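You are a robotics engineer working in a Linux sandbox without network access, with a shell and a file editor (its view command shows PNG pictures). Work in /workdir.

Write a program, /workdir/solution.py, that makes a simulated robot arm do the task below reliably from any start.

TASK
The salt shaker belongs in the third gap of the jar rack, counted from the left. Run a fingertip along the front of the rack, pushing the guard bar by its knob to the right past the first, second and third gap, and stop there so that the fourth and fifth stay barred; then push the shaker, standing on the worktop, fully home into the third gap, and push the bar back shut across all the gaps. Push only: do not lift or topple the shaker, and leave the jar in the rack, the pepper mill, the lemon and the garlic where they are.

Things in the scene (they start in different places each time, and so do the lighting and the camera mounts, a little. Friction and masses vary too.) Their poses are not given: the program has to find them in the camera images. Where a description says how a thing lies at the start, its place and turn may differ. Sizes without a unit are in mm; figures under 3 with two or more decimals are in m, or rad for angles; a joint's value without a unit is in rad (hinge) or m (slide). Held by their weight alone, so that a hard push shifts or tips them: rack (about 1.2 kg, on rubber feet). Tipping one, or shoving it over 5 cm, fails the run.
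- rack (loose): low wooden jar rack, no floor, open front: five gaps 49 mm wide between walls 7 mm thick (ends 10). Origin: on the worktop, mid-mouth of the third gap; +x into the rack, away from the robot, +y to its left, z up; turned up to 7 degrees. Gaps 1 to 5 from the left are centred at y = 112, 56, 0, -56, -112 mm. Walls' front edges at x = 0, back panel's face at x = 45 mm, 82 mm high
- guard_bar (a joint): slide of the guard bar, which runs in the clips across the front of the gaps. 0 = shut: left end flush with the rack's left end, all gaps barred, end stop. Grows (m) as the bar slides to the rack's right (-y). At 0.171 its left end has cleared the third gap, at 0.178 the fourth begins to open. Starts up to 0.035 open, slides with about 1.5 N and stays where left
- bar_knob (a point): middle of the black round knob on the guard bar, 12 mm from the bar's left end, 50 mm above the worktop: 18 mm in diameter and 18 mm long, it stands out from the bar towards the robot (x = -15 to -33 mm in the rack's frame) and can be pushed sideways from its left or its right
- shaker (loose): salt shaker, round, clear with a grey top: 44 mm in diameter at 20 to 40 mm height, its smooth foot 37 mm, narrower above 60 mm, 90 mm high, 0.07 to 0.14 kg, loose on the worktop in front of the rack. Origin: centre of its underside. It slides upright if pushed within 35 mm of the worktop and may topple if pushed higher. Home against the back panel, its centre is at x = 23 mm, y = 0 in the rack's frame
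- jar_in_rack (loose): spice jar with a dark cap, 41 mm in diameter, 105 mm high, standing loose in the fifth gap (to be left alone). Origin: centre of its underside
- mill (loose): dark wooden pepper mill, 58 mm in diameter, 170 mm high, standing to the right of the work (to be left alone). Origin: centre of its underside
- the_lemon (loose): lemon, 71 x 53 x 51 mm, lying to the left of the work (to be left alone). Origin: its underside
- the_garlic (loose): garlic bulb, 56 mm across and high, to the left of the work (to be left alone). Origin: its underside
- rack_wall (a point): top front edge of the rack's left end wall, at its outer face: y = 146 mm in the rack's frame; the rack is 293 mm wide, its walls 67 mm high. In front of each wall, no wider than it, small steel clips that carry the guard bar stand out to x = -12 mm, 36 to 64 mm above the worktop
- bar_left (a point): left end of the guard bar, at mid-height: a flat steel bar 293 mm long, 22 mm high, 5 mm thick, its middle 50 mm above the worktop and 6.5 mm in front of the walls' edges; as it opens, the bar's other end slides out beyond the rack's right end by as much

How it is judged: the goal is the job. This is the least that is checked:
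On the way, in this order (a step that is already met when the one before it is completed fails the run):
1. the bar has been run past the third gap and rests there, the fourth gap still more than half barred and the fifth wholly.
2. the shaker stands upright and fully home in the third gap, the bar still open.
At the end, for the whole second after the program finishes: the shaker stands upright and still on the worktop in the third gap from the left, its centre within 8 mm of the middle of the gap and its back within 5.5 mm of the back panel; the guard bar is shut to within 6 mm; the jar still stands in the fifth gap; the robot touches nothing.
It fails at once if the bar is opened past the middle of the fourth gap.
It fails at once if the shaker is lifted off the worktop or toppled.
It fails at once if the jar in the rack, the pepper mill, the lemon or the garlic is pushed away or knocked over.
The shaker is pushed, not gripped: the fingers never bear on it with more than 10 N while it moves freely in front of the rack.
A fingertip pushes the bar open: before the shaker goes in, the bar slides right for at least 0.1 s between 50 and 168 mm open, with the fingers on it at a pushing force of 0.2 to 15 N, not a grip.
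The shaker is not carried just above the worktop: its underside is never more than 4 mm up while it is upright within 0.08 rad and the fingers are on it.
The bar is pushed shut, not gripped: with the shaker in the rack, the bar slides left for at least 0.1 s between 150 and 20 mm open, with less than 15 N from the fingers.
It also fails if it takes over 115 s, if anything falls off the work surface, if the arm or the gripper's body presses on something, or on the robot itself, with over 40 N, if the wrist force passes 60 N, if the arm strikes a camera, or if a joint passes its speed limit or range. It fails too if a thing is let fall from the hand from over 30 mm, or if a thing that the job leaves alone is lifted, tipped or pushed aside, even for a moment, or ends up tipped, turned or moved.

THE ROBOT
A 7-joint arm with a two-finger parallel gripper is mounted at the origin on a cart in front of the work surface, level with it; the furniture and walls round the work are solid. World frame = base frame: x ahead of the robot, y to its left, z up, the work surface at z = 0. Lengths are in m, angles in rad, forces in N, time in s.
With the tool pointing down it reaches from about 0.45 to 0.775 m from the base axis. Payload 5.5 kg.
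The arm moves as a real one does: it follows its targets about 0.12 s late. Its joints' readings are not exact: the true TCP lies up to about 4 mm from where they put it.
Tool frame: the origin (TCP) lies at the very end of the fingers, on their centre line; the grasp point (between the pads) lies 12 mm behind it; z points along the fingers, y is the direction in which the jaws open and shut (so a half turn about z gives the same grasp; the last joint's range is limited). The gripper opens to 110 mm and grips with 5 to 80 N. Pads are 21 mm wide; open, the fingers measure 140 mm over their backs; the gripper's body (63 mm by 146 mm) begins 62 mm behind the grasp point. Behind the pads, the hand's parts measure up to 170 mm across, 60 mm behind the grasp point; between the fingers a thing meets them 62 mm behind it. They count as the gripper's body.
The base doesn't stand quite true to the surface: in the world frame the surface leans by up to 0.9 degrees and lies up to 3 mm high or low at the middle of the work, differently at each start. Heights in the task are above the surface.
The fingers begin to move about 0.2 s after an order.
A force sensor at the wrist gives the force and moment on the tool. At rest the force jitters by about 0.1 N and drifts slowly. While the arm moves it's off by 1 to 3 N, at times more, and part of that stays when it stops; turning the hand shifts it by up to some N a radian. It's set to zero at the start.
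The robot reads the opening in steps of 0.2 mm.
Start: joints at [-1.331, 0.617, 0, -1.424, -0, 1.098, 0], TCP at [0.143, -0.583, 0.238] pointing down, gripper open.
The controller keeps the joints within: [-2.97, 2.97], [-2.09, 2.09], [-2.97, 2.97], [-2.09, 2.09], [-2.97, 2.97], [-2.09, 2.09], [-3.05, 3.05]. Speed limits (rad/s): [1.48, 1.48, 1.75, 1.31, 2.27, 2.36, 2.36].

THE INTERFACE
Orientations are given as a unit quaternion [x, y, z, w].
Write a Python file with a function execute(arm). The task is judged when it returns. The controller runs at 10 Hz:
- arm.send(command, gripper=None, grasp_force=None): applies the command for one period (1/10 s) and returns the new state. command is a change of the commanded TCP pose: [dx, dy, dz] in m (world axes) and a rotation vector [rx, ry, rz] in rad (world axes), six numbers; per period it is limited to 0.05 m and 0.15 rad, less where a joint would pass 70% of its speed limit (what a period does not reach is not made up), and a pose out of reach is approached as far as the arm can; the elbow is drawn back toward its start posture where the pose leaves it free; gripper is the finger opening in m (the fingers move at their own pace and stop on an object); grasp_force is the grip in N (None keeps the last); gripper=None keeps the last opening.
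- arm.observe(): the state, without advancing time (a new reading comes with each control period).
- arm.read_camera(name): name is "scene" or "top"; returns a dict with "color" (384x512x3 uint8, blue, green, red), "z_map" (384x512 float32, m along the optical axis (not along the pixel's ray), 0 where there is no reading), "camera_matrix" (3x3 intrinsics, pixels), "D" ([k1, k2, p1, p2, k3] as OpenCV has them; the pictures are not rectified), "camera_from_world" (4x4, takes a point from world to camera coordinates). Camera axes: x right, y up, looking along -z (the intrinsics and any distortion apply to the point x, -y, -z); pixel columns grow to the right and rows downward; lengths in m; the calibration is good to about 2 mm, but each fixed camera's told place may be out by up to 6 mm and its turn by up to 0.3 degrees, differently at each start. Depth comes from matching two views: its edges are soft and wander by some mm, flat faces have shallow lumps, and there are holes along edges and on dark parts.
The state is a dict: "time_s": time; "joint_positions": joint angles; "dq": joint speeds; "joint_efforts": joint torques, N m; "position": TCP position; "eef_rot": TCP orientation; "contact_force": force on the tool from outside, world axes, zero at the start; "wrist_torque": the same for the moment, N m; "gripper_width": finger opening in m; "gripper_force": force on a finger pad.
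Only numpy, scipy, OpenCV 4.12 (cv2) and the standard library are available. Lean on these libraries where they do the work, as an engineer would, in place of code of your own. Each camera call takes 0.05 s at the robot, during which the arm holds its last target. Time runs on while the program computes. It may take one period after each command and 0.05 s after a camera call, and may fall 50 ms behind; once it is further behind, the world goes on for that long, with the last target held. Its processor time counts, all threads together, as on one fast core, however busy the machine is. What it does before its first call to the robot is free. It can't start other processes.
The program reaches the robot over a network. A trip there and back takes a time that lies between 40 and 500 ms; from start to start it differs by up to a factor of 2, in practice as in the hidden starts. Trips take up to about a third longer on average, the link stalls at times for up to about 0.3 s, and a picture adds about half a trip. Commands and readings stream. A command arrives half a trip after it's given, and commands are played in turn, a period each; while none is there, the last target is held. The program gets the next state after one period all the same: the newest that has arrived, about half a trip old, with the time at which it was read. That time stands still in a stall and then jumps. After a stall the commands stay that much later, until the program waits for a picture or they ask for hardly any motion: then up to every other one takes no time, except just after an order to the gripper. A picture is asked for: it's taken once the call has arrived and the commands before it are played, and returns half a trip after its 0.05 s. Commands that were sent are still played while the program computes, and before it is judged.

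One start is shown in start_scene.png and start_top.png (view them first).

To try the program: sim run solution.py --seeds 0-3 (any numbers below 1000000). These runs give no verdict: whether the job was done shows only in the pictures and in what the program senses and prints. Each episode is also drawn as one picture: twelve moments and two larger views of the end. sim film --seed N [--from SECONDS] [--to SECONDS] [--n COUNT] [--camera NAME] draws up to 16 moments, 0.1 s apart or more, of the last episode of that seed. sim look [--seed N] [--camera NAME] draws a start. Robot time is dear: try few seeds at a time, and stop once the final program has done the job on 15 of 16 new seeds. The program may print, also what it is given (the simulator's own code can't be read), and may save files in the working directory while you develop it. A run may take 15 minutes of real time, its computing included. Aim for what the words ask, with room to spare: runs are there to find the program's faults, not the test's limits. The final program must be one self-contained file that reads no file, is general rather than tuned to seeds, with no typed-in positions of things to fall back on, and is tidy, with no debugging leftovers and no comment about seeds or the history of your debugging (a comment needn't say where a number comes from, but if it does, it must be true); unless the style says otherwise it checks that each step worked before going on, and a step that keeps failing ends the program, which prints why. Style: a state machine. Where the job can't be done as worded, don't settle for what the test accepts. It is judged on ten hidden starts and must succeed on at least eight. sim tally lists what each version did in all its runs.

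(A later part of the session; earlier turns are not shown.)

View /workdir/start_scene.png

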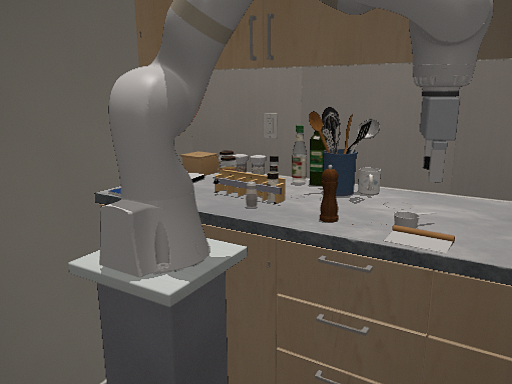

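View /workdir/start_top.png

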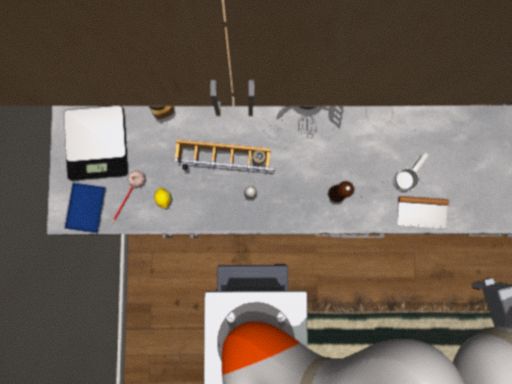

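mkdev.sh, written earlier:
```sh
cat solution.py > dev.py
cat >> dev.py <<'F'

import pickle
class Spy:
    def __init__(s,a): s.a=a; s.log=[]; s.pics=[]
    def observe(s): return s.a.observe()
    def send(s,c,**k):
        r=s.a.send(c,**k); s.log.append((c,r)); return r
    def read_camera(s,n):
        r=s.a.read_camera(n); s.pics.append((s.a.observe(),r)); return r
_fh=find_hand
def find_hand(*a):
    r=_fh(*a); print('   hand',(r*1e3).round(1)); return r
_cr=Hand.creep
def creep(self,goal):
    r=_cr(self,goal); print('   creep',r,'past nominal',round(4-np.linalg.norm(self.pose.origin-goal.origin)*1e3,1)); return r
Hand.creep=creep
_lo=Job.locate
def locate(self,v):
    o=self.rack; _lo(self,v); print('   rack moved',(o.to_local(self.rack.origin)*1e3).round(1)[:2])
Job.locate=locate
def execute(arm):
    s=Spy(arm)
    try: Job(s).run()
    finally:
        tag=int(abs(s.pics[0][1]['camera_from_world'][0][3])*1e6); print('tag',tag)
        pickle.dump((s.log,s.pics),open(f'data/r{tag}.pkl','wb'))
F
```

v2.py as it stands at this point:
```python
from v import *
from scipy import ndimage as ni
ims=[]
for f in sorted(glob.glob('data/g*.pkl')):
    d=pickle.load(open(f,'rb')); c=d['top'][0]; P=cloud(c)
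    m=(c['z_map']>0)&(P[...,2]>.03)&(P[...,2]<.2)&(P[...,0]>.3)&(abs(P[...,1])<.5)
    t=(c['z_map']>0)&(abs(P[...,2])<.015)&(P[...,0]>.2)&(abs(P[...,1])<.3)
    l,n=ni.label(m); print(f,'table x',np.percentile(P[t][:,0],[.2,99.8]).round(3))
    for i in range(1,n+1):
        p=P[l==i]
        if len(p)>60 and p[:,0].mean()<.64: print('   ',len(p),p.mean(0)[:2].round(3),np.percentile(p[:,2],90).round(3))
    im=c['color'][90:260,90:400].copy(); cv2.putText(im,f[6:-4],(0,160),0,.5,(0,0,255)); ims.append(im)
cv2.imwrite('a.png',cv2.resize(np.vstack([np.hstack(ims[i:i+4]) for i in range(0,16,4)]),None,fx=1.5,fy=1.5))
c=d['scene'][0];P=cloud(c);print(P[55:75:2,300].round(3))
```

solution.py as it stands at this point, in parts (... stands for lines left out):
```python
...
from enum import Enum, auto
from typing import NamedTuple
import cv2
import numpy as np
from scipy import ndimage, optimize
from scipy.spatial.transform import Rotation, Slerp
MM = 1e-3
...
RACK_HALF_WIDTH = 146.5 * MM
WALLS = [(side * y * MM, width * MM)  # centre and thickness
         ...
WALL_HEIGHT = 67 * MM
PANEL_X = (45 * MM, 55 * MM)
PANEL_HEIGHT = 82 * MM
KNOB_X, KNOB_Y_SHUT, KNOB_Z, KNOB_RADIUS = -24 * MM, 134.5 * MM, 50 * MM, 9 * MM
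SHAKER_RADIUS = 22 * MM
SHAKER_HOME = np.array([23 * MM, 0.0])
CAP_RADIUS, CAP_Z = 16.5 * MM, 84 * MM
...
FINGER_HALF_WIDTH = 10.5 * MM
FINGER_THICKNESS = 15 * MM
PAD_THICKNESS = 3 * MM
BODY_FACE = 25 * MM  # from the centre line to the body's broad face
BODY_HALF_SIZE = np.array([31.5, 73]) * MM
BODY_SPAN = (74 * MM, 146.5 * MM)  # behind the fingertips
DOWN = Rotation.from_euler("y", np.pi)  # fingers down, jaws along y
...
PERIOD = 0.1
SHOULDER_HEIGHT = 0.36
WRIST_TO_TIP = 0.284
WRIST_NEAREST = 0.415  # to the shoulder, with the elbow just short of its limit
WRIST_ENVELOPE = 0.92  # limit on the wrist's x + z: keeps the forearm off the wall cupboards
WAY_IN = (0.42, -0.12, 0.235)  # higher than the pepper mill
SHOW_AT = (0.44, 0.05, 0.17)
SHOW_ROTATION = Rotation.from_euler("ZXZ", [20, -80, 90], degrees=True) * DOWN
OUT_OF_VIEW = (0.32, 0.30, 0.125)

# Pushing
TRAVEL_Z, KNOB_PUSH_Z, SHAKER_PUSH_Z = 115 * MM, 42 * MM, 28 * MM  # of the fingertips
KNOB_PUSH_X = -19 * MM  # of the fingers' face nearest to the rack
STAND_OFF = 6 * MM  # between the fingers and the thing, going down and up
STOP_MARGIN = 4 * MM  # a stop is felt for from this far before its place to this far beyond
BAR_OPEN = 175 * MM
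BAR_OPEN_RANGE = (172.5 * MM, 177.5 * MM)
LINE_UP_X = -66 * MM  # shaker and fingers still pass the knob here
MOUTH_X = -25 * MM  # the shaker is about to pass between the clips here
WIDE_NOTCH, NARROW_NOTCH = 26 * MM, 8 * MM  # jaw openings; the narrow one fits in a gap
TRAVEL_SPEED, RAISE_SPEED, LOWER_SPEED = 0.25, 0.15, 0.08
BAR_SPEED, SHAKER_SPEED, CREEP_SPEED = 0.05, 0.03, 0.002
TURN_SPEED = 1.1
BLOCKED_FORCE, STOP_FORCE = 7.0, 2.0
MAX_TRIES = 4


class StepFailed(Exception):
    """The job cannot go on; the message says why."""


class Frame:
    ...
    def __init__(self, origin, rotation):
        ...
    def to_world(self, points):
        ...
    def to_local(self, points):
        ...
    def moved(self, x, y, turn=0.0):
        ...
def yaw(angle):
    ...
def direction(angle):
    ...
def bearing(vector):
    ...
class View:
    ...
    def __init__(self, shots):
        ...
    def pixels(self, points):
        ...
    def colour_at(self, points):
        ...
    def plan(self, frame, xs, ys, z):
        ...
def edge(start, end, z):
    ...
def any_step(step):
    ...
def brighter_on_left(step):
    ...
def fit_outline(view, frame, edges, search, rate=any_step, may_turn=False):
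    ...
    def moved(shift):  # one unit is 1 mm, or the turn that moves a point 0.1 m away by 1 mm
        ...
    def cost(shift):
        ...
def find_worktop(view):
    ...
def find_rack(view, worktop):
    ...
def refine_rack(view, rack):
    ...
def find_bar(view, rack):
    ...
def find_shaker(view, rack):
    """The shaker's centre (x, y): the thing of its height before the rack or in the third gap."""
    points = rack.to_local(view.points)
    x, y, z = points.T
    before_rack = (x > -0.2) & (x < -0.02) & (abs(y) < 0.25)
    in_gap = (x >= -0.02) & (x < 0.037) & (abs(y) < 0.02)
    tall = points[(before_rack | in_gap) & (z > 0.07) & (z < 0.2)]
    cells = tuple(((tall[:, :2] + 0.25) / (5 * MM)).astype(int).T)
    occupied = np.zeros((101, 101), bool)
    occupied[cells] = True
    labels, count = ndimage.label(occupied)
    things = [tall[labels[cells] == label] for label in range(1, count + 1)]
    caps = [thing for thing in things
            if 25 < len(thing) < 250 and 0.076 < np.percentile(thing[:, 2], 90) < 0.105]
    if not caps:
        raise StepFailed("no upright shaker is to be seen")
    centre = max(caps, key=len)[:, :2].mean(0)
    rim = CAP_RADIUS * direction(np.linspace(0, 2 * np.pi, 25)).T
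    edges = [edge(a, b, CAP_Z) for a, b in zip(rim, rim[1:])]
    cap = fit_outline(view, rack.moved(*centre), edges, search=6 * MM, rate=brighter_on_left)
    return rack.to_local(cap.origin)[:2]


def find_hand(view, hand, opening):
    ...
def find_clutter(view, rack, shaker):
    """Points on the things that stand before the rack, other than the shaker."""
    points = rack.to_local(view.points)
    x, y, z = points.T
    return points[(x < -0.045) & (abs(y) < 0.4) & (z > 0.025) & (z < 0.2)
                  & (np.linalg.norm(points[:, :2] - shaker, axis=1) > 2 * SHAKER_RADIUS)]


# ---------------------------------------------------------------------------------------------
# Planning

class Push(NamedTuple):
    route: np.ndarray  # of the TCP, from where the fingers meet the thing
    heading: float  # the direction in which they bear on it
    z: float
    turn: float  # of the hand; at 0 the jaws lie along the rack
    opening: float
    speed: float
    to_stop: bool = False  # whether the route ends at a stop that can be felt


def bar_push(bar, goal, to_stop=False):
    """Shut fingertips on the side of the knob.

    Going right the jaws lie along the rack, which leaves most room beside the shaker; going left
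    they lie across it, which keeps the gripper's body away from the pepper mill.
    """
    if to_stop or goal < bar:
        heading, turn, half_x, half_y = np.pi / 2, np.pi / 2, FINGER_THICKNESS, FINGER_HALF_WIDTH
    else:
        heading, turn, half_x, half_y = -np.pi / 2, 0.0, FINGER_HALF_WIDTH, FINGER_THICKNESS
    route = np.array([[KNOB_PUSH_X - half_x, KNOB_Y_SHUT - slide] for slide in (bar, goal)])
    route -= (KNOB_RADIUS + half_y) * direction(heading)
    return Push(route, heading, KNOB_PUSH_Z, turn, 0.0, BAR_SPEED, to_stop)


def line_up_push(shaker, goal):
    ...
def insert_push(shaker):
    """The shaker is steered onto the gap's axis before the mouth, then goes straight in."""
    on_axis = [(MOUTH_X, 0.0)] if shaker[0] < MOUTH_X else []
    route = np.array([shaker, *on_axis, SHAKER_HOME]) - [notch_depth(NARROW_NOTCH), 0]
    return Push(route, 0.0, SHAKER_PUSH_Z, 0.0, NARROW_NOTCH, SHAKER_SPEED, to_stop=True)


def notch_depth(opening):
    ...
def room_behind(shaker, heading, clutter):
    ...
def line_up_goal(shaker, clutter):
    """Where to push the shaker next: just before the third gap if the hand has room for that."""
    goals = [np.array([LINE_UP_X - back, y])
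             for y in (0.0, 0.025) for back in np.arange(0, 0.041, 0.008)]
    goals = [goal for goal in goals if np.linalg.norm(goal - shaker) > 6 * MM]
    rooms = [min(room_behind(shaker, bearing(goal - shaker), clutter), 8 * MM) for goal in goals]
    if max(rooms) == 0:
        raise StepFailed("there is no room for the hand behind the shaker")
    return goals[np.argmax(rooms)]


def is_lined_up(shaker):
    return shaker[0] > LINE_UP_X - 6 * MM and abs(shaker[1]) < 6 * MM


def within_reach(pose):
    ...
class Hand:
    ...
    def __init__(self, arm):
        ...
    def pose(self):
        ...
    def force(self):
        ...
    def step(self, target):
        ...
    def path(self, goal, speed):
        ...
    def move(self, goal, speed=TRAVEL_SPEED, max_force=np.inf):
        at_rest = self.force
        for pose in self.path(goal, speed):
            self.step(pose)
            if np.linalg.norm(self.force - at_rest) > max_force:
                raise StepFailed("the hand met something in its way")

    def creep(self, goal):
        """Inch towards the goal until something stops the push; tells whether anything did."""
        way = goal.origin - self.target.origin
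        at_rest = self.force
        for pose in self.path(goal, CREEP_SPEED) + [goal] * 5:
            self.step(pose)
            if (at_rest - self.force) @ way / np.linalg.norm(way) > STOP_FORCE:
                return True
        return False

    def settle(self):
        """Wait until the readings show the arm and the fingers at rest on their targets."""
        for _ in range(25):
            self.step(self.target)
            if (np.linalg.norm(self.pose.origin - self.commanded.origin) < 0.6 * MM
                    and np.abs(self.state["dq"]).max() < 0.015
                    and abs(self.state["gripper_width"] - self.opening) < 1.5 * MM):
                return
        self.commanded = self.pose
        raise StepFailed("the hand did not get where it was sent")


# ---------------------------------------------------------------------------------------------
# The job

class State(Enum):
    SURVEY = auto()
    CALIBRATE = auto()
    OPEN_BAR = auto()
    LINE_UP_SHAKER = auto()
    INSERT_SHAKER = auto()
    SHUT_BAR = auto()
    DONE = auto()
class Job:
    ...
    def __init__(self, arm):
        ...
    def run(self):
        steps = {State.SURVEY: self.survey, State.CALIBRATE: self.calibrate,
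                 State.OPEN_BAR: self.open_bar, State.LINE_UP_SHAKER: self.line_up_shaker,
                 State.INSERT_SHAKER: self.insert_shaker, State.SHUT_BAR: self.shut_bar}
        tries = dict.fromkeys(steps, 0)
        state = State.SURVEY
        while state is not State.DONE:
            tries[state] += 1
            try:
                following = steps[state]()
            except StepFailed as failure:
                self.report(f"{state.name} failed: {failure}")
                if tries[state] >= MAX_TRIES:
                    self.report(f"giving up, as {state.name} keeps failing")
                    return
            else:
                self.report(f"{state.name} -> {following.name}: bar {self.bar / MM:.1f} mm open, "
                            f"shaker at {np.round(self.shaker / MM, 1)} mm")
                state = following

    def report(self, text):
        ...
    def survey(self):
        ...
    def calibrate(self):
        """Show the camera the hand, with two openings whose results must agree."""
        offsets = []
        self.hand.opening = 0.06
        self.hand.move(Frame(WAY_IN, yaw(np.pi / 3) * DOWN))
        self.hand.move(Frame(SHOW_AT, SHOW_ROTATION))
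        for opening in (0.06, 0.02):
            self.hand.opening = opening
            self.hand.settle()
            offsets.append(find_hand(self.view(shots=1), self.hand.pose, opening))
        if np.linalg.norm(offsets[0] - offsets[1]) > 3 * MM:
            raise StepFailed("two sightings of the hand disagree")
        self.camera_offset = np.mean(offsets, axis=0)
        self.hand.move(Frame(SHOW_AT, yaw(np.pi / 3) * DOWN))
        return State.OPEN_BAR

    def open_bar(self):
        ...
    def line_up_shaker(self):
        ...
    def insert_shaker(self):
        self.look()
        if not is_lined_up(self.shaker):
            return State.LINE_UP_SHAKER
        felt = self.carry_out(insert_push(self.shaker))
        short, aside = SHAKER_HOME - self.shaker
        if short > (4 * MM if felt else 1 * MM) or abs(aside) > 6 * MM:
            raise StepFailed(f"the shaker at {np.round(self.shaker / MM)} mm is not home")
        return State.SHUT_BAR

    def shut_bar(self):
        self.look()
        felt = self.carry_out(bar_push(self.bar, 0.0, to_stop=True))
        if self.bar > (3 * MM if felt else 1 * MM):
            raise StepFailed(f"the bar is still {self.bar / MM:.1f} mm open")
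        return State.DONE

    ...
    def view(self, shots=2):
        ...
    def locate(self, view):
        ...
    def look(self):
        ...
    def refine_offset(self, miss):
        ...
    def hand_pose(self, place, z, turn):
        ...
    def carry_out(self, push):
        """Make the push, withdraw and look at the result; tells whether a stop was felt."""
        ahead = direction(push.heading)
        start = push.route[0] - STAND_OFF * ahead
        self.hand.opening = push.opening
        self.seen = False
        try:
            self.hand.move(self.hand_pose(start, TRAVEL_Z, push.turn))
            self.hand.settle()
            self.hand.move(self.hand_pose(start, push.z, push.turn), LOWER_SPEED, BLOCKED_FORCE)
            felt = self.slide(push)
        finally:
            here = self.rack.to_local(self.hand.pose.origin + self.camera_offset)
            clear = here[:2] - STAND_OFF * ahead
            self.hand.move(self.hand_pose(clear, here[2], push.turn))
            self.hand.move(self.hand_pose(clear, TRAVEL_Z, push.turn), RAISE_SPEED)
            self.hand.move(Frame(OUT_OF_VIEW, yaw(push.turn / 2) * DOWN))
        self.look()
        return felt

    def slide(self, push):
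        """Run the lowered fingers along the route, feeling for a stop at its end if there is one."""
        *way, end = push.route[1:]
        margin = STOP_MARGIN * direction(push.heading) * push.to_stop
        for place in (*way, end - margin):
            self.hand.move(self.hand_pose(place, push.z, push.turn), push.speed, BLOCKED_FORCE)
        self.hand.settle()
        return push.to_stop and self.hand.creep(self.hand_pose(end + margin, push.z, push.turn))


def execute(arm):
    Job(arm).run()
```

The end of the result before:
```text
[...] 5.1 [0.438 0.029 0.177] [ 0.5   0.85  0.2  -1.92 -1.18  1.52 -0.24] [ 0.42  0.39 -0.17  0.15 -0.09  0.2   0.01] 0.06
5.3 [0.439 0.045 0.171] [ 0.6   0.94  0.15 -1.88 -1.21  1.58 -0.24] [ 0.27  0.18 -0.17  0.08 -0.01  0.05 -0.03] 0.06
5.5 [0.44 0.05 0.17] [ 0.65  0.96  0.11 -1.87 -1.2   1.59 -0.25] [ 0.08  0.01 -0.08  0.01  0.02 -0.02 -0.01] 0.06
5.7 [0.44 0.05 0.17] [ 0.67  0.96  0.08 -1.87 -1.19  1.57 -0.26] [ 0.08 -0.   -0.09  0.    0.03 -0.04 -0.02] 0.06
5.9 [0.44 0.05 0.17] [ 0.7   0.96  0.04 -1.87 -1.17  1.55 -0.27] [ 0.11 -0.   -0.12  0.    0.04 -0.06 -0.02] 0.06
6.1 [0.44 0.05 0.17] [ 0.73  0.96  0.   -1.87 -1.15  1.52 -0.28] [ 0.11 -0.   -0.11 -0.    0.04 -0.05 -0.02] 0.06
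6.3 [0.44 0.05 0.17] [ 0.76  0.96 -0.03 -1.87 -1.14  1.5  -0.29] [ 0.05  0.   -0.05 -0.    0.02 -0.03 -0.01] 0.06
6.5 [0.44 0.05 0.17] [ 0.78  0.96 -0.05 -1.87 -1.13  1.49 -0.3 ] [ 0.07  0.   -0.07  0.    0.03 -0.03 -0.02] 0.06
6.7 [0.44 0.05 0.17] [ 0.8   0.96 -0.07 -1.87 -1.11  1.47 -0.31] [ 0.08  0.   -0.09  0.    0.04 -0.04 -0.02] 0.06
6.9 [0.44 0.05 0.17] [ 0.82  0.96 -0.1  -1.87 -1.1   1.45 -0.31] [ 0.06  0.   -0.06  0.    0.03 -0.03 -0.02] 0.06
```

```bash
cd /workdir; python3 - <<'E'
s=open('solution.py').read()
a=s.index("    def settle(self)"); b=s.index("\n\n# ------",a)
s=s[:a]+'''    def settle(self):
        """Wait for the readings to show the hand on its target; tells whether they did."""
        for _ in range(20):
            self.step(self.target)
            if (np.linalg.norm(self.pose.origin - self.commanded.origin) < 0.4 * MM
                    and (self.pose.rotation * self.commanded.rotation.inv()).magnitude() < 0.003
                    and abs(self.state["gripper_width"] - self.opening) < 1.5 * MM):
                return True
        return False

    def arrive(self):
        """Settle in free space, making up any motion that the controller has cut off."""
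        for _ in range(2):
            if self.settle():
                return
            self.commanded = self.pose
        raise StepFailed("the hand did not get where it was sent")
'''+s[b:]
s=s.replace("self.hand.settle()\n            ","self.hand.arrive()\n            ").replace("TURN_SPEED = 1.1","TURN_SPEED = 1.0")
open('solution.py','w').write(s)
E
grep -n "settle()\|arrive()" solution.py; sh mkdev.sh; sim run dev.py --seeds 0
```

```text
435:            if self.settle():
503:            self.hand.arrive()
581:            self.hand.arrive()
599:        self.hand.settle()
seed 0: ran (71.98 s, 0.77 s of it while the program computed)
  peaks (forces smoothed over 0.04 s; joint_speed as a share of its limit): {'wrist_N': 6.59, 'joint_speed': 0.67}
  printed:
       rack moved [ 0. -0.]
      0.8 s  SURVEY -> CALIBRATE: bar 21.4 mm open, shaker at [-85.7 103.2] mm
       hand [ 1.8  0.4 -2.1]
       hand [ 2.   0.6 -1.7]
      9.4 s  CALIBRATE -> OPEN_BAR: bar 21.4 mm open, shaker at [-85.7 103.2] mm
       rack moved [-0.1  0.1]
     20.4 s  OPEN_BAR failed: the bar stopped 178.1 mm open
       rack moved [ 0. -0.]
     29.2 s  OPEN_BAR -> LINE_UP_SHAKER: bar 176.1 mm open, shaker at [-85.9 102.9] mm
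       rack moved [ 0. -0.]
     41.6 s  LINE_UP_SHAKER -> INSERT_SHAKER: bar 176.0 mm open, shaker at [-67.5   2. ] mm
       creep True past nominal 0.1
       rack moved [0.  0.1]
     56.1 s  INSERT_SHAKER -> SHUT_BAR: bar 176.1 mm open, shaker at [22.7  0.1] mm
       creep True past nominal 0.5
       rack moved [0.1 0.5]
     70.5 s  SHUT_BAR -> DONE: bar -0.2 mm open, shaker at [22.5 -0.3] mm
    tag 51669
seed 0 drawn, picture: /workdir/pics/film_19_0.png
1 run
```

View /workdir/pics/film_19_0.png

```bash
cd /workdir; cat > pl.py <<'E'
import pickle,numpy as np,cv2,sys
rows=[]
for tag in sys.argv[1:]:
    log,pics=pickle.load(open(f'data/r{tag}.pkl','rb'))
    t=np.array([s['time_s'] for c,s in log]);F=np.array([s['contact_force'] for c,s in log]);P=np.array([s['position'] for c,s in log])
    im=np.full((260,1800,3),255,np.uint8); k=1800/t[-1]
    for f in range(-6,7,2): cv2.line(im,(0,130-20*f),(1800,130-20*f),(220,220,220))
    for x in range(0,int(t[-1]),5): cv2.putText(im,str(x),(int(x*k),255),0,.4,(0,0,0))
    for y,c in((F[:,0],(0,0,255)),(F[:,1],(0,160,0)),(F[:,2],(255,0,0)),(P[:,2]*30-6,(0,0,0))): cv2.polylines(im,[np.c_[t*k,130-20*y].astype(np.int32)],False,c)
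    cr=[cv2.resize(p['color'][125:225,165:330],(300,182),interpolation=cv2.INTER_CUBIC) for s,p in pics[::2]]
    cr=(cr if len(cr)<=6 else cr[1:3]+cr[-4:]); cr+=[cr[0]*0]*(6-len(cr))
    rows+=[im,np.hstack(cr)]
cv2.imwrite('a.png',np.vstack(rows))
E
python3 pl.py 51669
```

View /workdir/a.png

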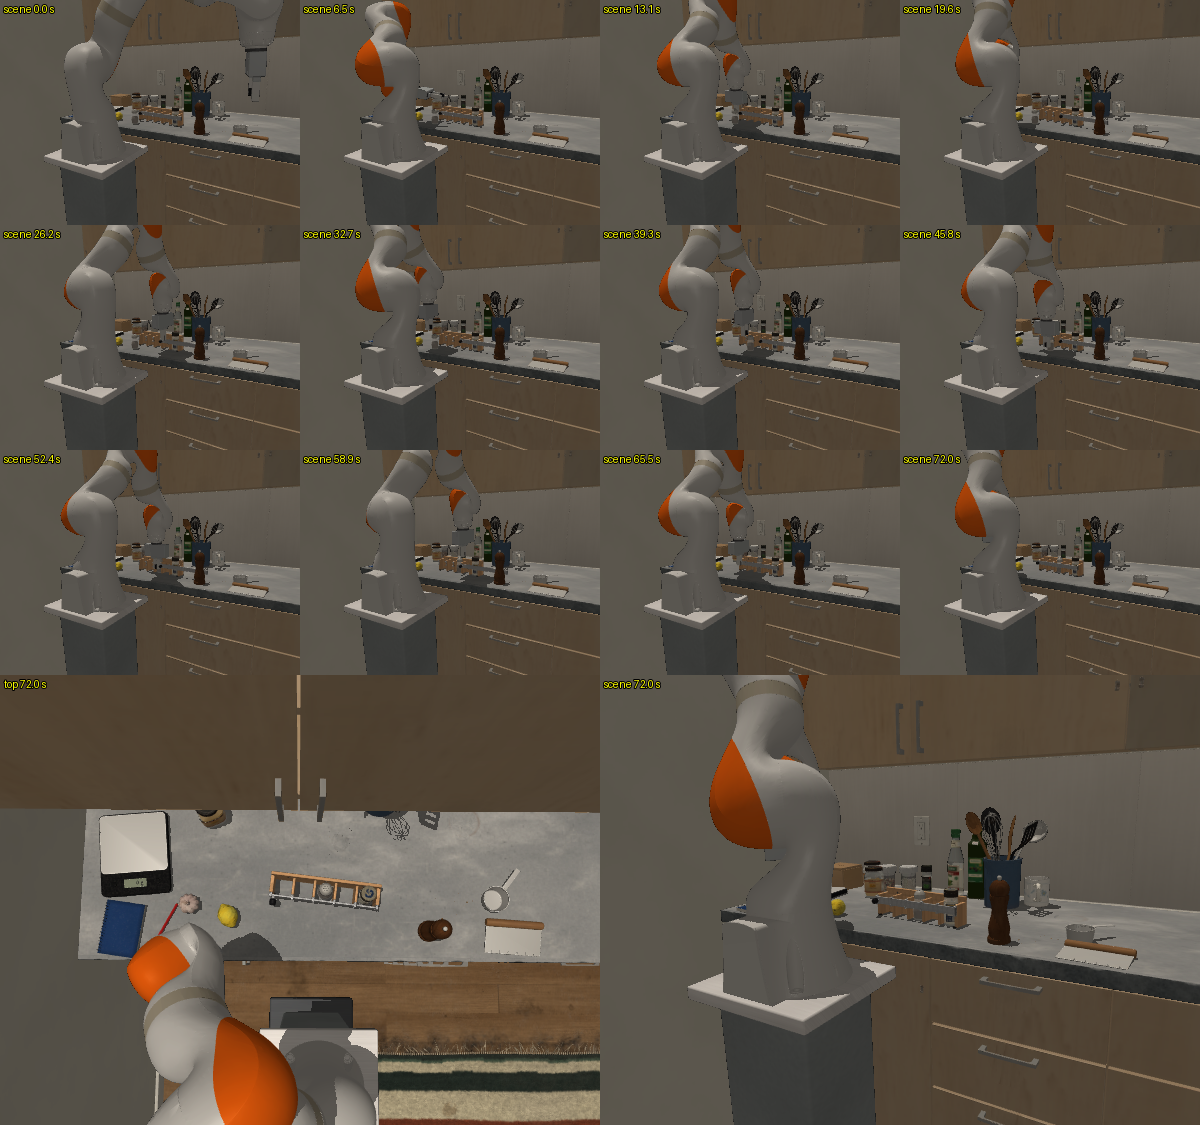

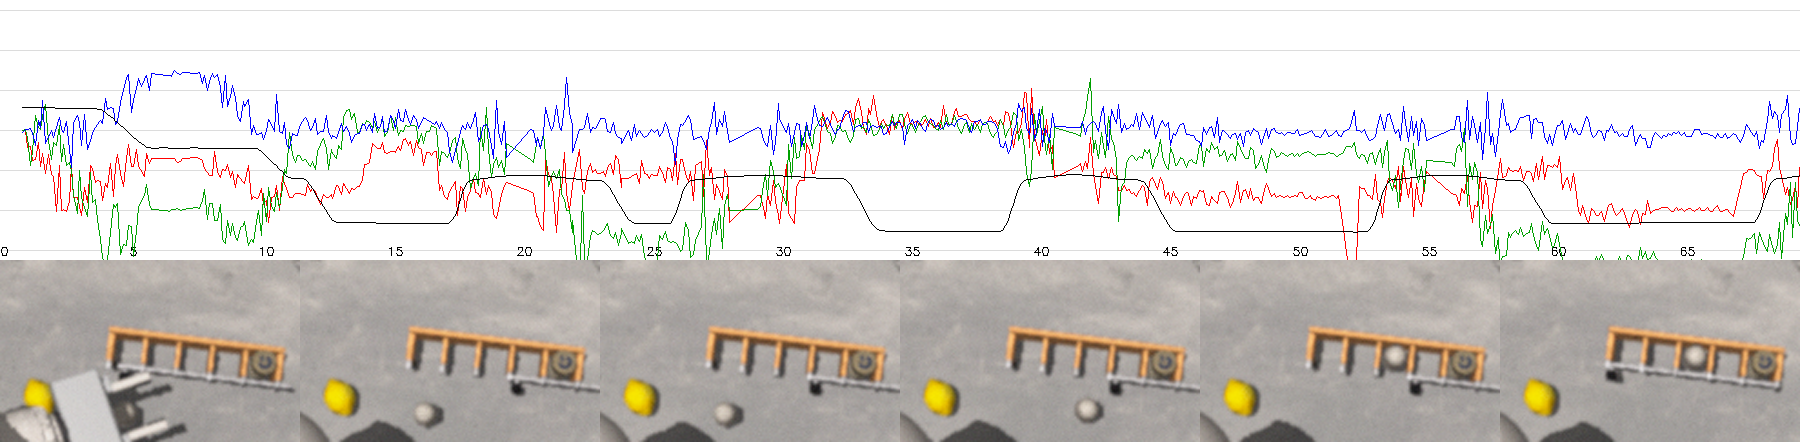

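```bash
cd /workdir; sim run dev.py --seeds 2,6,8,1 || echo fail
```

```text
seed 2: ran (59.73 s, 0.6 s of it while the program computed)
  peaks (forces smoothed over 0.04 s; joint_speed as a share of its limit): {'wrist_N': 10.14, 'joint_speed': 0.67}
  printed:
       rack moved [0. 0.]
      0.8 s  SURVEY -> CALIBRATE: bar 16.1 mm open, shaker at [-89.    3.5] mm
       hand [2.7 1.3 1.6]
       hand [2.5 0.9 2.3]
      9.6 s  CALIBRATE -> OPEN_BAR: bar 16.1 mm open, shaker at [-89.    3.5] mm
       rack moved [ 0.1 -0. ]
     20.9 s  OPEN_BAR -> LINE_UP_SHAKER: bar 176.4 mm open, shaker at [-89.1   3.7] mm
       rack moved [-0. -0.]
     29.7 s  LINE_UP_SHAKER -> INSERT_SHAKER: bar 176.3 mm open, shaker at [-69.3  -0.3] mm
       creep True past nominal -0.7
       rack moved [-0.   0.1]
     43.8 s  INSERT_SHAKER -> SHUT_BAR: bar 176.4 mm open, shaker at [23.4 -0.6] mm
       creep True past nominal 0.3
       rack moved [0.1 0.4]
     58.3 s  SHUT_BAR -> DONE: bar 0.2 mm open, shaker at [23.2 -1. ] mm
    tag 55207
seed 6: ran (64.53 s, 0.59 s of it while the program computed)
  peaks (forces smoothed over 0.04 s; joint_speed as a share of its limit): {'wrist_N': 5.6, 'joint_speed': 0.67}
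  printed:
       rack moved [-0.  0.]
      0.9 s  SURVEY -> CALIBRATE: bar 26.8 mm open, shaker at [-82.8 -87.7] mm
       hand [-1.3 -4.2  4.9]
       hand [-1.2 -4.2  6. ]
     10.2 s  CALIBRATE -> OPEN_BAR: bar 26.8 mm open, shaker at [-82.8 -87.7] mm
       rack moved [-0. -0.]
     21.4 s  OPEN_BAR -> LINE_UP_SHAKER: bar 174.1 mm open, shaker at [-83.2 -87.6] mm
       rack moved [-0.  0.]
     33.4 s  LINE_UP_SHAKER -> INSERT_SHAKER: bar 174.1 mm open, shaker at [-68.1  -0.5] mm
       creep True past nominal 0.9
       rack moved [ 0.3 -0.1]
     48.5 s  INSERT_SHAKER -> SHUT_BAR: bar 173.8 mm open, shaker at [23.5  0.7] mm
       creep True past nominal 0.1
       rack moved [0.  0.8]
     63.1 s  SHUT_BAR -> DONE: bar 0.5 mm open, shaker at [23.2 -0.3] mm
    tag 19319
seed 8: ran (66.05 s, 0.61 s of it while the program computed)
  peaks (forces smoothed over 0.04 s; joint_speed as a share of its limit): {'wrist_N': 7.47, 'joint_speed': 0.68}
  printed:
       rack moved [0. 0.]
      1.2 s  SURVEY -> CALIBRATE: bar 2.1 mm open, shaker at [-93.4  -3.5] mm
       hand [-2.2 -4.3  4.8]
       hand [-2.4 -4.5  4.4]
     11.0 s  CALIBRATE -> OPEN_BAR: bar 2.1 mm open, shaker at [-93.4  -3.5] mm
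       rack moved [ 0. -0.]
     23.2 s  OPEN_BAR -> LINE_UP_SHAKER: bar 173.9 mm open, shaker at [-93.3  -3.6] mm
       rack moved [ 0. -0.]
     33.1 s  LINE_UP_SHAKER -> INSERT_SHAKER: bar 173.9 mm open, shaker at [-70.7   1. ] mm
       creep True past nominal 0.7
       rack moved [0.3 0. ]
     48.8 s  INSERT_SHAKER -> SHUT_BAR: bar 173.8 mm open, shaker at [23.1  0.3] mm
       creep True past nominal 1.3
       rack moved [0. 1.]
     64.6 s  SHUT_BAR -> DONE: bar 1.5 mm open, shaker at [22.9 -0.8] mm
    tag 43274
seed 1: ran (60.39 s, 0.61 s of it while the program computed)
  peaks (forces smoothed over 0.04 s; joint_speed as a share of its limit): {'wrist_N': 6.88, 'joint_speed': 0.66}
  printed:
       rack moved [-0. -0.]
      0.8 s  SURVEY -> CALIBRATE: bar 33.6 mm open, shaker at [ -85.1 -111.8] mm
       hand [-4.9  4.9 -2.7]
       hand [-4.8  4.7 -2.5]
      9.4 s  CALIBRATE -> OPEN_BAR: bar 33.6 mm open, shaker at [ -85.1 -111.8] mm
       rack moved [0. 0.]
     19.8 s  OPEN_BAR -> LINE_UP_SHAKER: bar 174.1 mm open, shaker at [ -85.3 -111.8] mm
       rack moved [-0. -0.]
     31.8 s  LINE_UP_SHAKER -> INSERT_SHAKER: bar 173.4 mm open, shaker at [-69.3  -1.9] mm
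       creep True past nominal 0.1
       rack moved [ 0.1 -0.1]
     45.4 s  INSERT_SHAKER -> SHUT_BAR: bar 173.5 mm open, shaker at [22.7 -1.3] mm
       creep True past nominal -0.5
       rack moved [0.1 0.4]
     59.0 s  SHUT_BAR -> DONE: bar -0.2 mm open, shaker at [22.9 -1.4] mm
    tag 44424
seed 1 drawn, picture: /workdir/pics/film_23_1.png
seed 2 drawn, picture: /workdir/pics/film_23_2.png
seed 6 drawn, picture: /workdir/pics/film_23_6.png
seed 8 drawn, picture: /workdir/pics/film_23_8.png
4 run
```

```bash
cd /workdir; sed -i 's/130-20\*f/130-10*f/g; s/130-20\*y/130-10*y/; s/range(-6,7,2)/range(-12,13,2)/; s/P\[:,2\]\*30-6/P[:,2]*40-12/' pl.py; python3 pl.py 55207 19319 43274 44424; sim film --seed 8 --from 27 --to 30.5 --n 6 --camera scene
```

View /workdir/a.png

```text
picture: /workdir/pics/part_0_8.png
```

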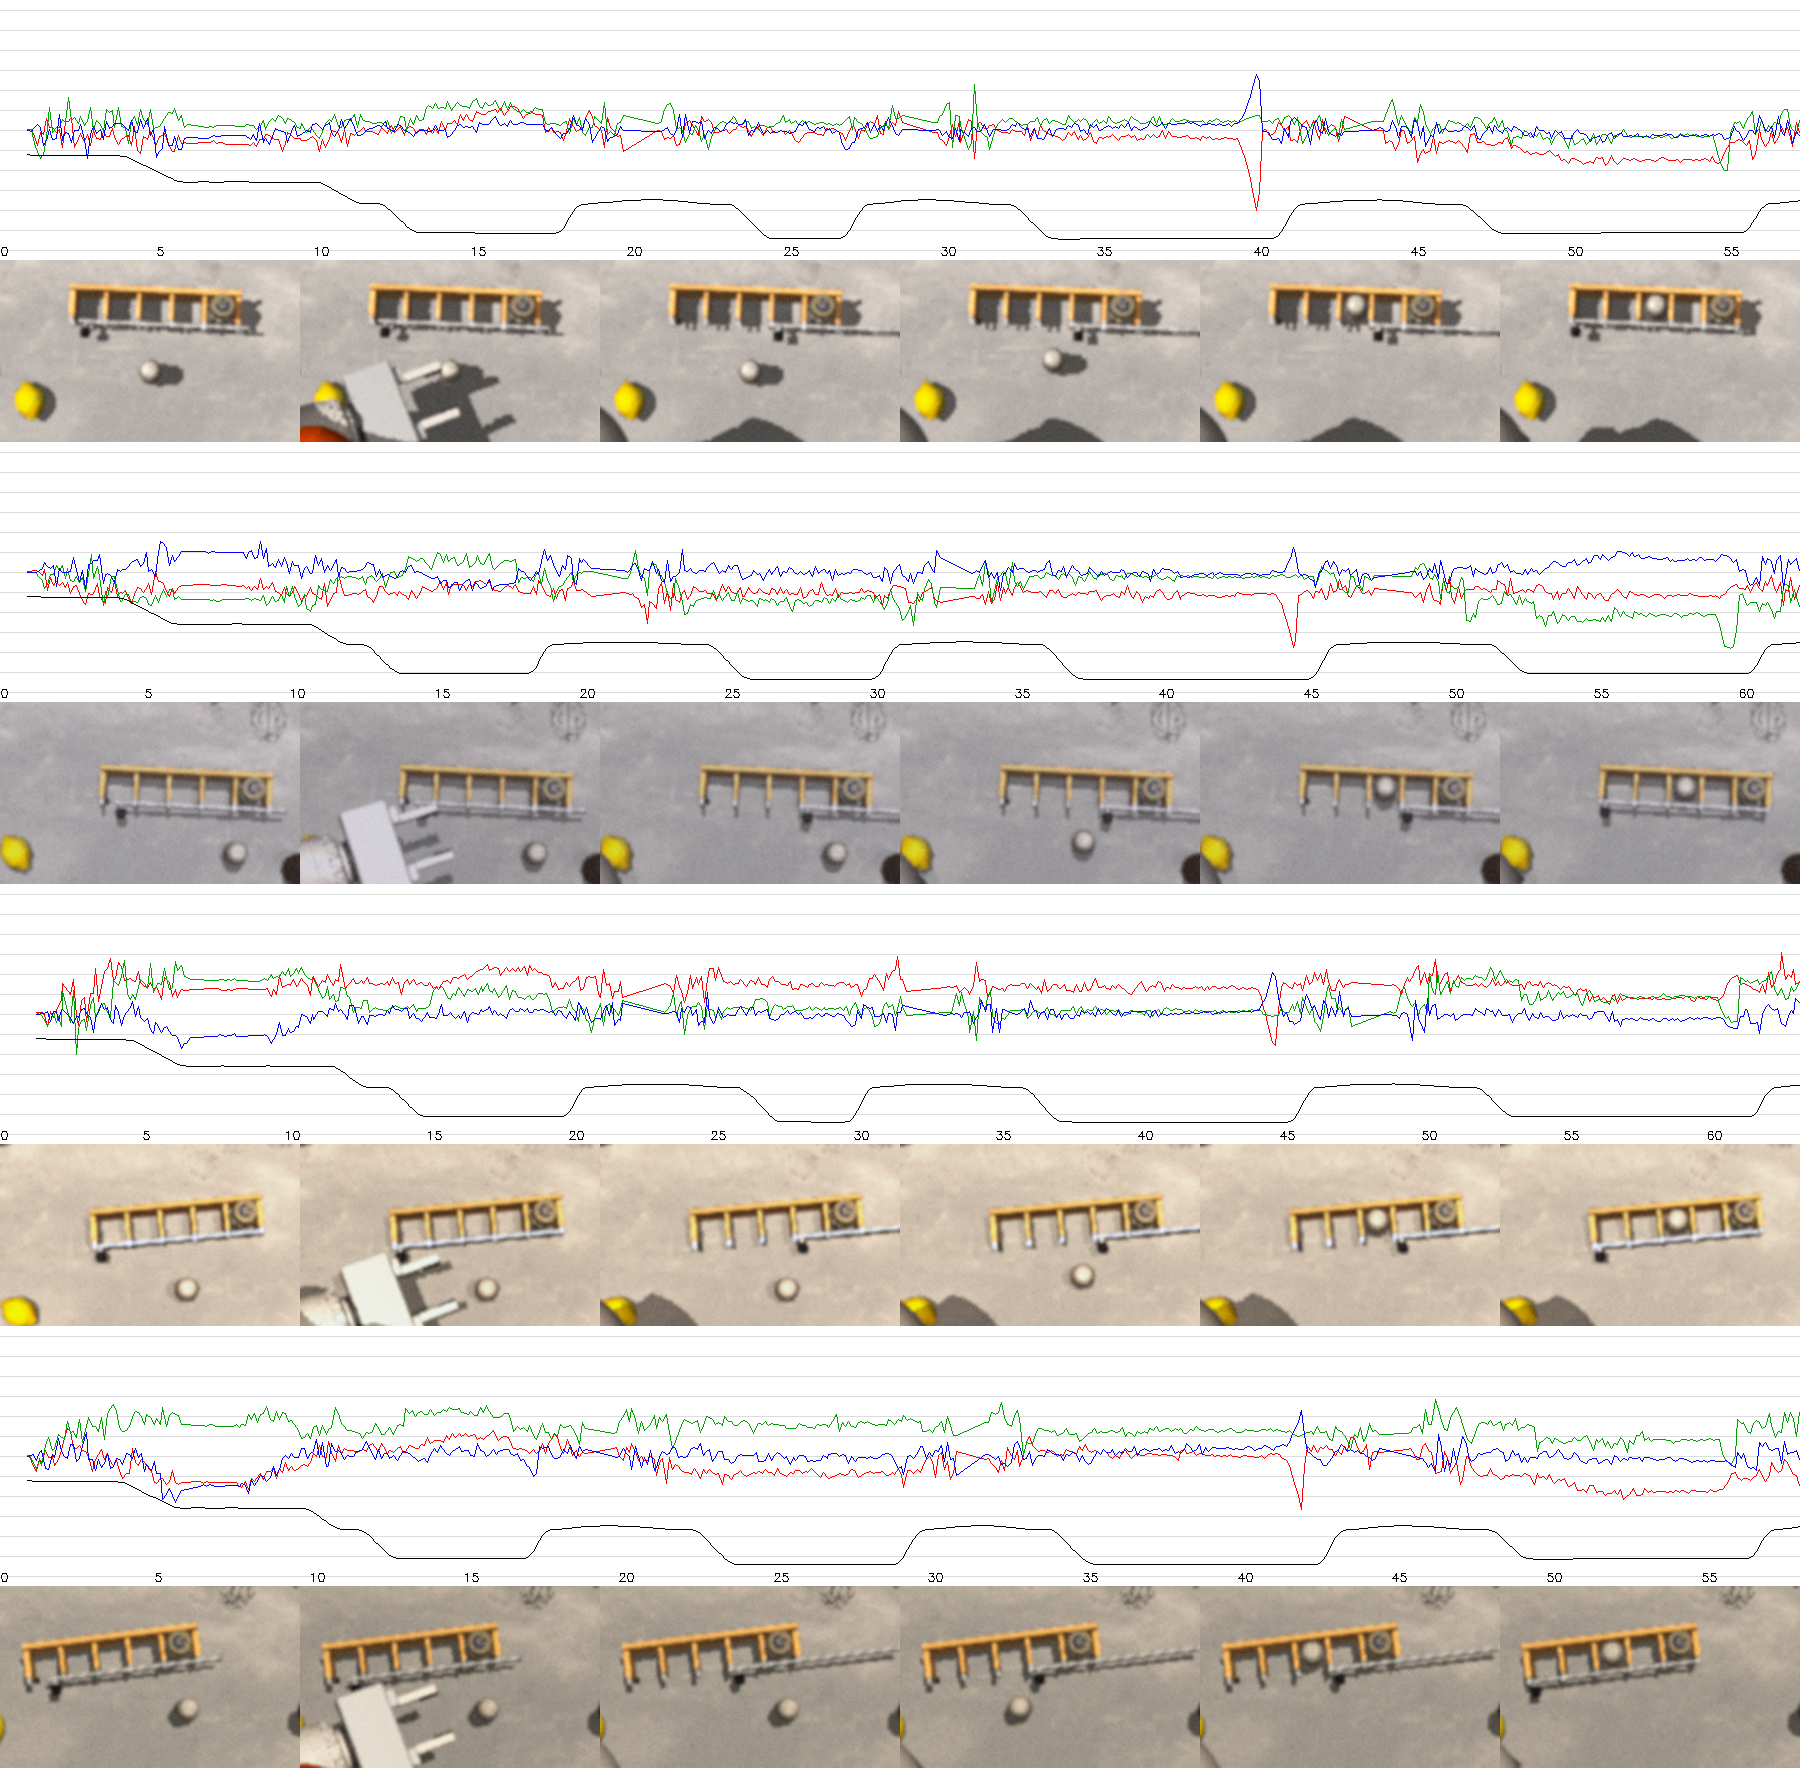

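```bash
cd /workdir; python3 - <<'E'
s=open('solution.py').read()
def rep(a,b):
    global s
    assert s.count(a)==1,(a,s.count(a)); s=s.replace(a,b)
rep("115 * MM, 42","120 * MM, 42")
rep("BAR_OPEN = 175 * MM","BAR_OPEN = 175.5 * MM")
rep("(172.5 * MM, 177.5 * MM)","(173 * MM, 178 * MM)  # third gap clear, fourth still barred")
rep("0.05, 0.03, 0.002","0.05, 0.03, 0.001")
rep("BLOCKED_FORCE, STOP_FORCE = 7.0, 2.0\nMAX_TRIES = 4\n","BLOCKED_FORCE, BAR_STOP_FORCE, SHAKER_STOP_FORCE = 7.0, 1.7, 1.2\nMAX_TRIES = 4\nLAST_START_TIME = 97.0  # s; a push begun later would overrun the time allowed\n")
rep("    to_stop: bool = False  # whether the route ends at a stop that can be felt","    stop_force: float = 0.0  # the rise in force that marks a stop at the route's end, if any")
rep("def bar_push(bar, goal, to_stop=False):","def bar_push(bar, goal, stop_force=0.0):")
rep("if to_stop or goal < bar:","if stop_force or goal < bar:")
rep("BAR_SPEED, to_stop)","BAR_SPEED, stop_force)")
rep("SHAKER_SPEED, to_stop=True)","SHAKER_SPEED, SHAKER_STOP_FORCE)")
rep("0.0, to_stop=True))","0.0, BAR_STOP_FORCE))")
rep("def creep(self, goal):","def creep(self, goal, stop_force):")
rep("> STOP_FORCE:","> stop_force:")
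rep('''        at_rest = self.force
        for pose in self.path(goal, CREEP_SPEED) + [goal] * 5:
            self.step(pose)
            if (at_rest - self.force) @ way / np.linalg.norm(way) > stop_force:
''','''        resistance = []
        for pose in self.path(goal, CREEP_SPEED) + [goal] * 5:
            self.step(pose)
            resistance.append(-self.force @ way / np.linalg.norm(way))
            if resistance[-1] - np.median(resistance[:5]) > stop_force:
''')
a=s.index("    def slide(self"); b=s.index("\n\ndef execute")
s=s[:a]+'''    def slide(self, push):
        """Run the lowered fingers along the route, and feel for the stop at its end, if any."""
        *way, end = push.route[1:]
        margin = STOP_MARGIN * direction(push.heading) if push.stop_force else 0.0
        for place in (*way, end - margin):
            self.hand.move(self.hand_pose(place, push.z, push.turn), push.speed, BLOCKED_FORCE)
        self.hand.settle()
        if not push.stop_force:
            return False
        return self.hand.creep(self.hand_pose(end + margin, push.z, push.turn), push.stop_force)
'''+s[b:]
rep('''        short, aside = SHAKER_HOME - self.shaker
        if short > (4 * MM if felt else 1 * MM) or abs(aside) > 6 * MM:
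''','''        if not is_home(self.shaker, slack=3 * MM if felt else 1 * MM):
''')
rep('''(3 * MM if felt else 1 * MM):
            raise StepFailed(f"the bar is still {self.bar / MM:.1f} mm open")
''','''(3 * MM if felt else 1.5 * MM):
            raise StepFailed(f"the bar is still {self.bar / MM:.1f} mm open")
''')
rep('''    return shaker[0] > LINE_UP_X - 6 * MM and abs(shaker[1]) < 6 * MM
''','''    return shaker[0] > LINE_UP_X - 8 * MM and abs(shaker[1]) < 6 * MM


def is_home(shaker, slack):
    return shaker[0] > SHAKER_HOME[0] - slack and abs(shaker[1]) < 6 * MM
''')
a=s.index("    goals = [np.array([LINE_UP_X - back"); b=s.index("        raise StepFailed(\"there is no room")
s=s[:a]+'''    if shaker[0] > LINE_UP_X + 4 * MM:
        raise StepFailed("the shaker is too near the rack to be pushed sideways")
    goals = [np.array([max(LINE_UP_X, shaker[0]) - back, y])
             for y in (0.0, 0.025) for back in np.arange(0, 0.041, 0.008)]
    goals = [goal for goal in goals if np.linalg.norm(goal - shaker) > 5 * MM
             and abs(bearing(goal - shaker)) < np.radians(105)]
    rooms = [min(room_behind(shaker, bearing(goal - shaker), clutter), 8 * MM) for goal in goals]
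    if max(rooms) == 0:
'''+s[b:]
rep("(x < -0.02) & (abs(y) < 0.25)","(x < -0.02) & (abs(y) < 0.3)")
rep("(tall[:, :2] + 0.25)","(tall[:, :2] + 0.3)"); rep("(101, 101)","(121, 121)")
rep('''    caps = [thing for thing in things
            if 25 < len(thing) < 250 and 0.076''','''    caps = [thing for thing in things if 25 < len(thing) < 250 and abs(thing[:, 1].mean()) < 0.22
            and 0.076''')
rep('''            tries[state] += 1
''','''            if self.arm.observe()["time_s"] > LAST_START_TIME:
                self.report(f"giving up, as no time is left for {state.name}")
                return
            tries[state] += 1
''')
open('solution.py','w').write(s)
E
sed -i 's/def creep(self,goal):/def creep(self,goal,f):/; s/_cr(self,goal)/_cr(self,goal,f)/' mkdev.sh; sh mkdev.sh
cat > t2.py <<'E'
from solution import *
import pickle,glob
for f in sorted(glob.glob('data/g*.pkl')):
    d=pickle.load(open(f,'rb')); v=View(d['top'][:2]); r=find_rack(v,find_worktop(v)); q=find_bar(v,r); s=find_shaker(v,r); c=find_clutter(v,r,s); g=line_up_goal(s,c)
    P=r.to_local(v.points); L=P[(P[:,2]>.035)&(P[:,2]<.2)&((P[:,1]>.165)|((P[:,0]<-.045)&(np.linalg.norm(P[:,:2]-s,axis=1)>.04)))]
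    st=bar_push(q,BAR_OPEN).route[0]+[0,.006]
    print(f,(s*1e3).round(),(g*1e3).round(),'room',round(room_behind(s,bearing(g-s),c)*1e3),'knob room',round(np.linalg.norm(np.maximum(abs(L[:,:2]-st)-[.0105,.015],0),axis=1).min()*1e3))
    if '19319' in f:
        for sy in(-.1,-.06,-.03,-.012):
            for dx in(0,.03,.06):
                s2=np.array([-.092,sy]); c2=c[c[:,1]<0]+[*(s2-s+[dx,.01]),0]; out=[]
                try:
                    while not is_lined_up(s2) and len(out)<5:
                        g=line_up_goal(s2,c2); out.append(((g*1e3).round().tolist(),round(room_behind(s2,bearing(g-s2),c2)*1e3))); s2=g
                except StepFailed as e: out.append(e)
                print('     ',sy,dx,out)
for f in glob.glob('data/r*.pkl'):
    log,pics=pickle.load(open(f,'rb')); v=View([p for s,p in pics[:2]]); r=find_rack(v,find_worktop(v))
    for k in(0,-6,-4):
        v=View([p for s,p in pics[k:][:2]]); s=find_shaker(v,r); P=r.to_local(v.points); t=P[(np.linalg.norm(P[:,:2]-s,axis=1)<.022)&(P[:,2]>.07)&(P[:,0]<.037)]; print(len(t),np.percentile(t[:,2],90).round(3),end='; ')
    print()
E
python3 t2.py; sim run dev.py --seeds 5,14
```

View /workdir/pics/part_0_8.png

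```text
data/g19319.pkl [-83. -88.] [-66.   0.] room 28 knob room 126
      -0.1 0 [([-66.0, 0.0], 18)]
      -0.1 0.03 [([-66.0, 0.0], 11)]
      -0.1 0.06 [([-82.0, 0.0], 12), ([-66.0, 0.0], 113)]
      -0.06 0 [([-66.0, 0.0], 16)]
      -0.06 0.03 [([-74.0, 0.0], 9), ([-66.0, 0.0], 69)]
      -0.06 0.06 [([-82.0, 0.0], 8), ([-66.0, 0.0], 75)]
      -0.03 0 [([-74.0, 0.0], 12), ([-66.0, 0.0], 39)]
      -0.03 0.03 [([-82.0, 0.0], 8), ([-66.0, 0.0], 39)]
      -0.03 0.06 [([-90.0, 0.0], 14), ([-66.0, 0.0], 52)]
      -0.012 0 [([-90.0, 0.0], 18), ([-66.0, 0.0], 21)]
      -0.012 0.03 [([-90.0, 0.0], 13), ([-66.0, 0.0], 22)]
      -0.012 0.06 [([-66.0, 0.0], 16)]
data/g22763.pkl [ -82. -113.] [-66.   0.] room 190 knob room 45
data/g23549.pkl [-81.  -7.] [-66.   0.] room 203 knob room 68
data/g33481.pkl [-92.  51.] [-66.   0.] room 141 knob room 102
data/g37650.pkl [-77.  31.] [-66.   0.] room 254 knob room 160
data/g43274.pkl [-93.  -4.] [-66.   0.] room 209 knob room 100
data/g44424.pkl [ -85. -112.] [-66.   0.] room 138 knob room 55
data/g46154.pkl [-90.  42.] [-66.   0.] room 178 knob room 125
data/g46957.pkl [-93. 119.] [-66.   0.] room 135 knob room 155
data/g47182.pkl [-96. -51.] [-66.   0.] room 198 knob room 47
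data/g51412.pkl [-93. -57.] [-66.   0.] room 211 knob room 90
data/g51669.pkl [-86. 103.] [-66.   0.] room 74 knob room 76
data/g52007.pkl [-85.  21.] [-66.   0.] room 175 knob room 146
data/g55207.pkl [-89.   4.] [-66.   0.] room 146 knob room 87
data/g56952.pkl [ -88. -111.] [-66.   0.] room 68 knob room 65
data/g57879.pkl [-95.  58.] [-66.   0.] room 196 knob room 163
86 0.09; 56 0.085; 67 0.09; 
90 0.091; 77 0.087; 59 0.089; 
91 0.089; 84 0.088; 78 0.089; 
64 0.086; 68 0.085; 66 0.089; 
55 0.09; 68 0.091; 201 0.627; 
seed 5: ran (76.69 s, 0.57 s of it while the program computed)
  peaks (forces smoothed over 0.04 s; joint_speed as a share of its limit): {'wrist_N': 4.16, 'joint_speed': 0.67}
  printed:
       rack moved [-0.  0.]
      1.0 s  SURVEY -> CALIBRATE: bar 23.6 mm open, shaker at [-93.2 118.8] mm
       hand [-2.1 -2.2  3.6]
       hand [-2.  -2.3  3. ]
     10.4 s  CALIBRATE -> OPEN_BAR: bar 23.6 mm open, shaker at [-93.2 118.8] mm
       rack moved [ 0. -0.]
     22.1 s  OPEN_BAR -> LINE_UP_SHAKER: bar 173.2 mm open, shaker at [-93.1 118.9] mm
       rack moved [0. 0.]
     35.2 s  LINE_UP_SHAKER -> INSERT_SHAKER: bar 173.3 mm open, shaker at [-69.6   2.9] mm
       creep True past nominal 2.3
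       rack moved [ 0.  -0.1]
     55.0 s  INSERT_SHAKER -> SHUT_BAR: bar 173.3 mm open, shaker at [23.2 -2.1] mm
       creep True past nominal 3.0
       rack moved [0.1 0.1]
     75.2 s  SHUT_BAR -> DONE: bar -0.6 mm open, shaker at [23.3 -2. ] mm
    tag 46957
seed 14: ran (69.09 s, 0.58 s of it while the program computed)
  peaks (forces smoothed over 0.04 s; joint_speed as a share of its limit): {'wrist_N': 6.44, 'joint_speed': 0.66}
  printed:
       rack moved [ 0. -0.]
      0.7 s  SURVEY -> CALIBRATE: bar 21.0 mm open, shaker at [ -87.6 -111.4] mm
       hand [-3.6  4.6  1.9]
       hand [-3.7  4.3  1.4]
      9.5 s  CALIBRATE -> OPEN_BAR: bar 21.0 mm open, shaker at [ -87.6 -111.4] mm
       rack moved [ 0.1 -0. ]
     20.4 s  OPEN_BAR -> LINE_UP_SHAKER: bar 175.1 mm open, shaker at [ -87.6 -111.3] mm
       rack moved [-0.1  0. ]
     33.0 s  LINE_UP_SHAKER -> INSERT_SHAKER: bar 175.0 mm open, shaker at [-68.6   0.5] mm
       creep True past nominal 1.4
       rack moved [-0. -0.]
     50.7 s  INSERT_SHAKER -> SHUT_BAR: bar 175.0 mm open, shaker at [23.2 -1.2] mm
       creep True past nominal 0.9
       rack moved [-0. -0.]
     67.7 s  SHUT_BAR -> DONE: bar -1.0 mm open, shaker at [23.1 -0.9] mm
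    tag 56952
seed 5 drawn, picture: /workdir/pics/film_25_5.png
seed 14 drawn, picture: /workdir/pics/film_25_14.png
2 run
```

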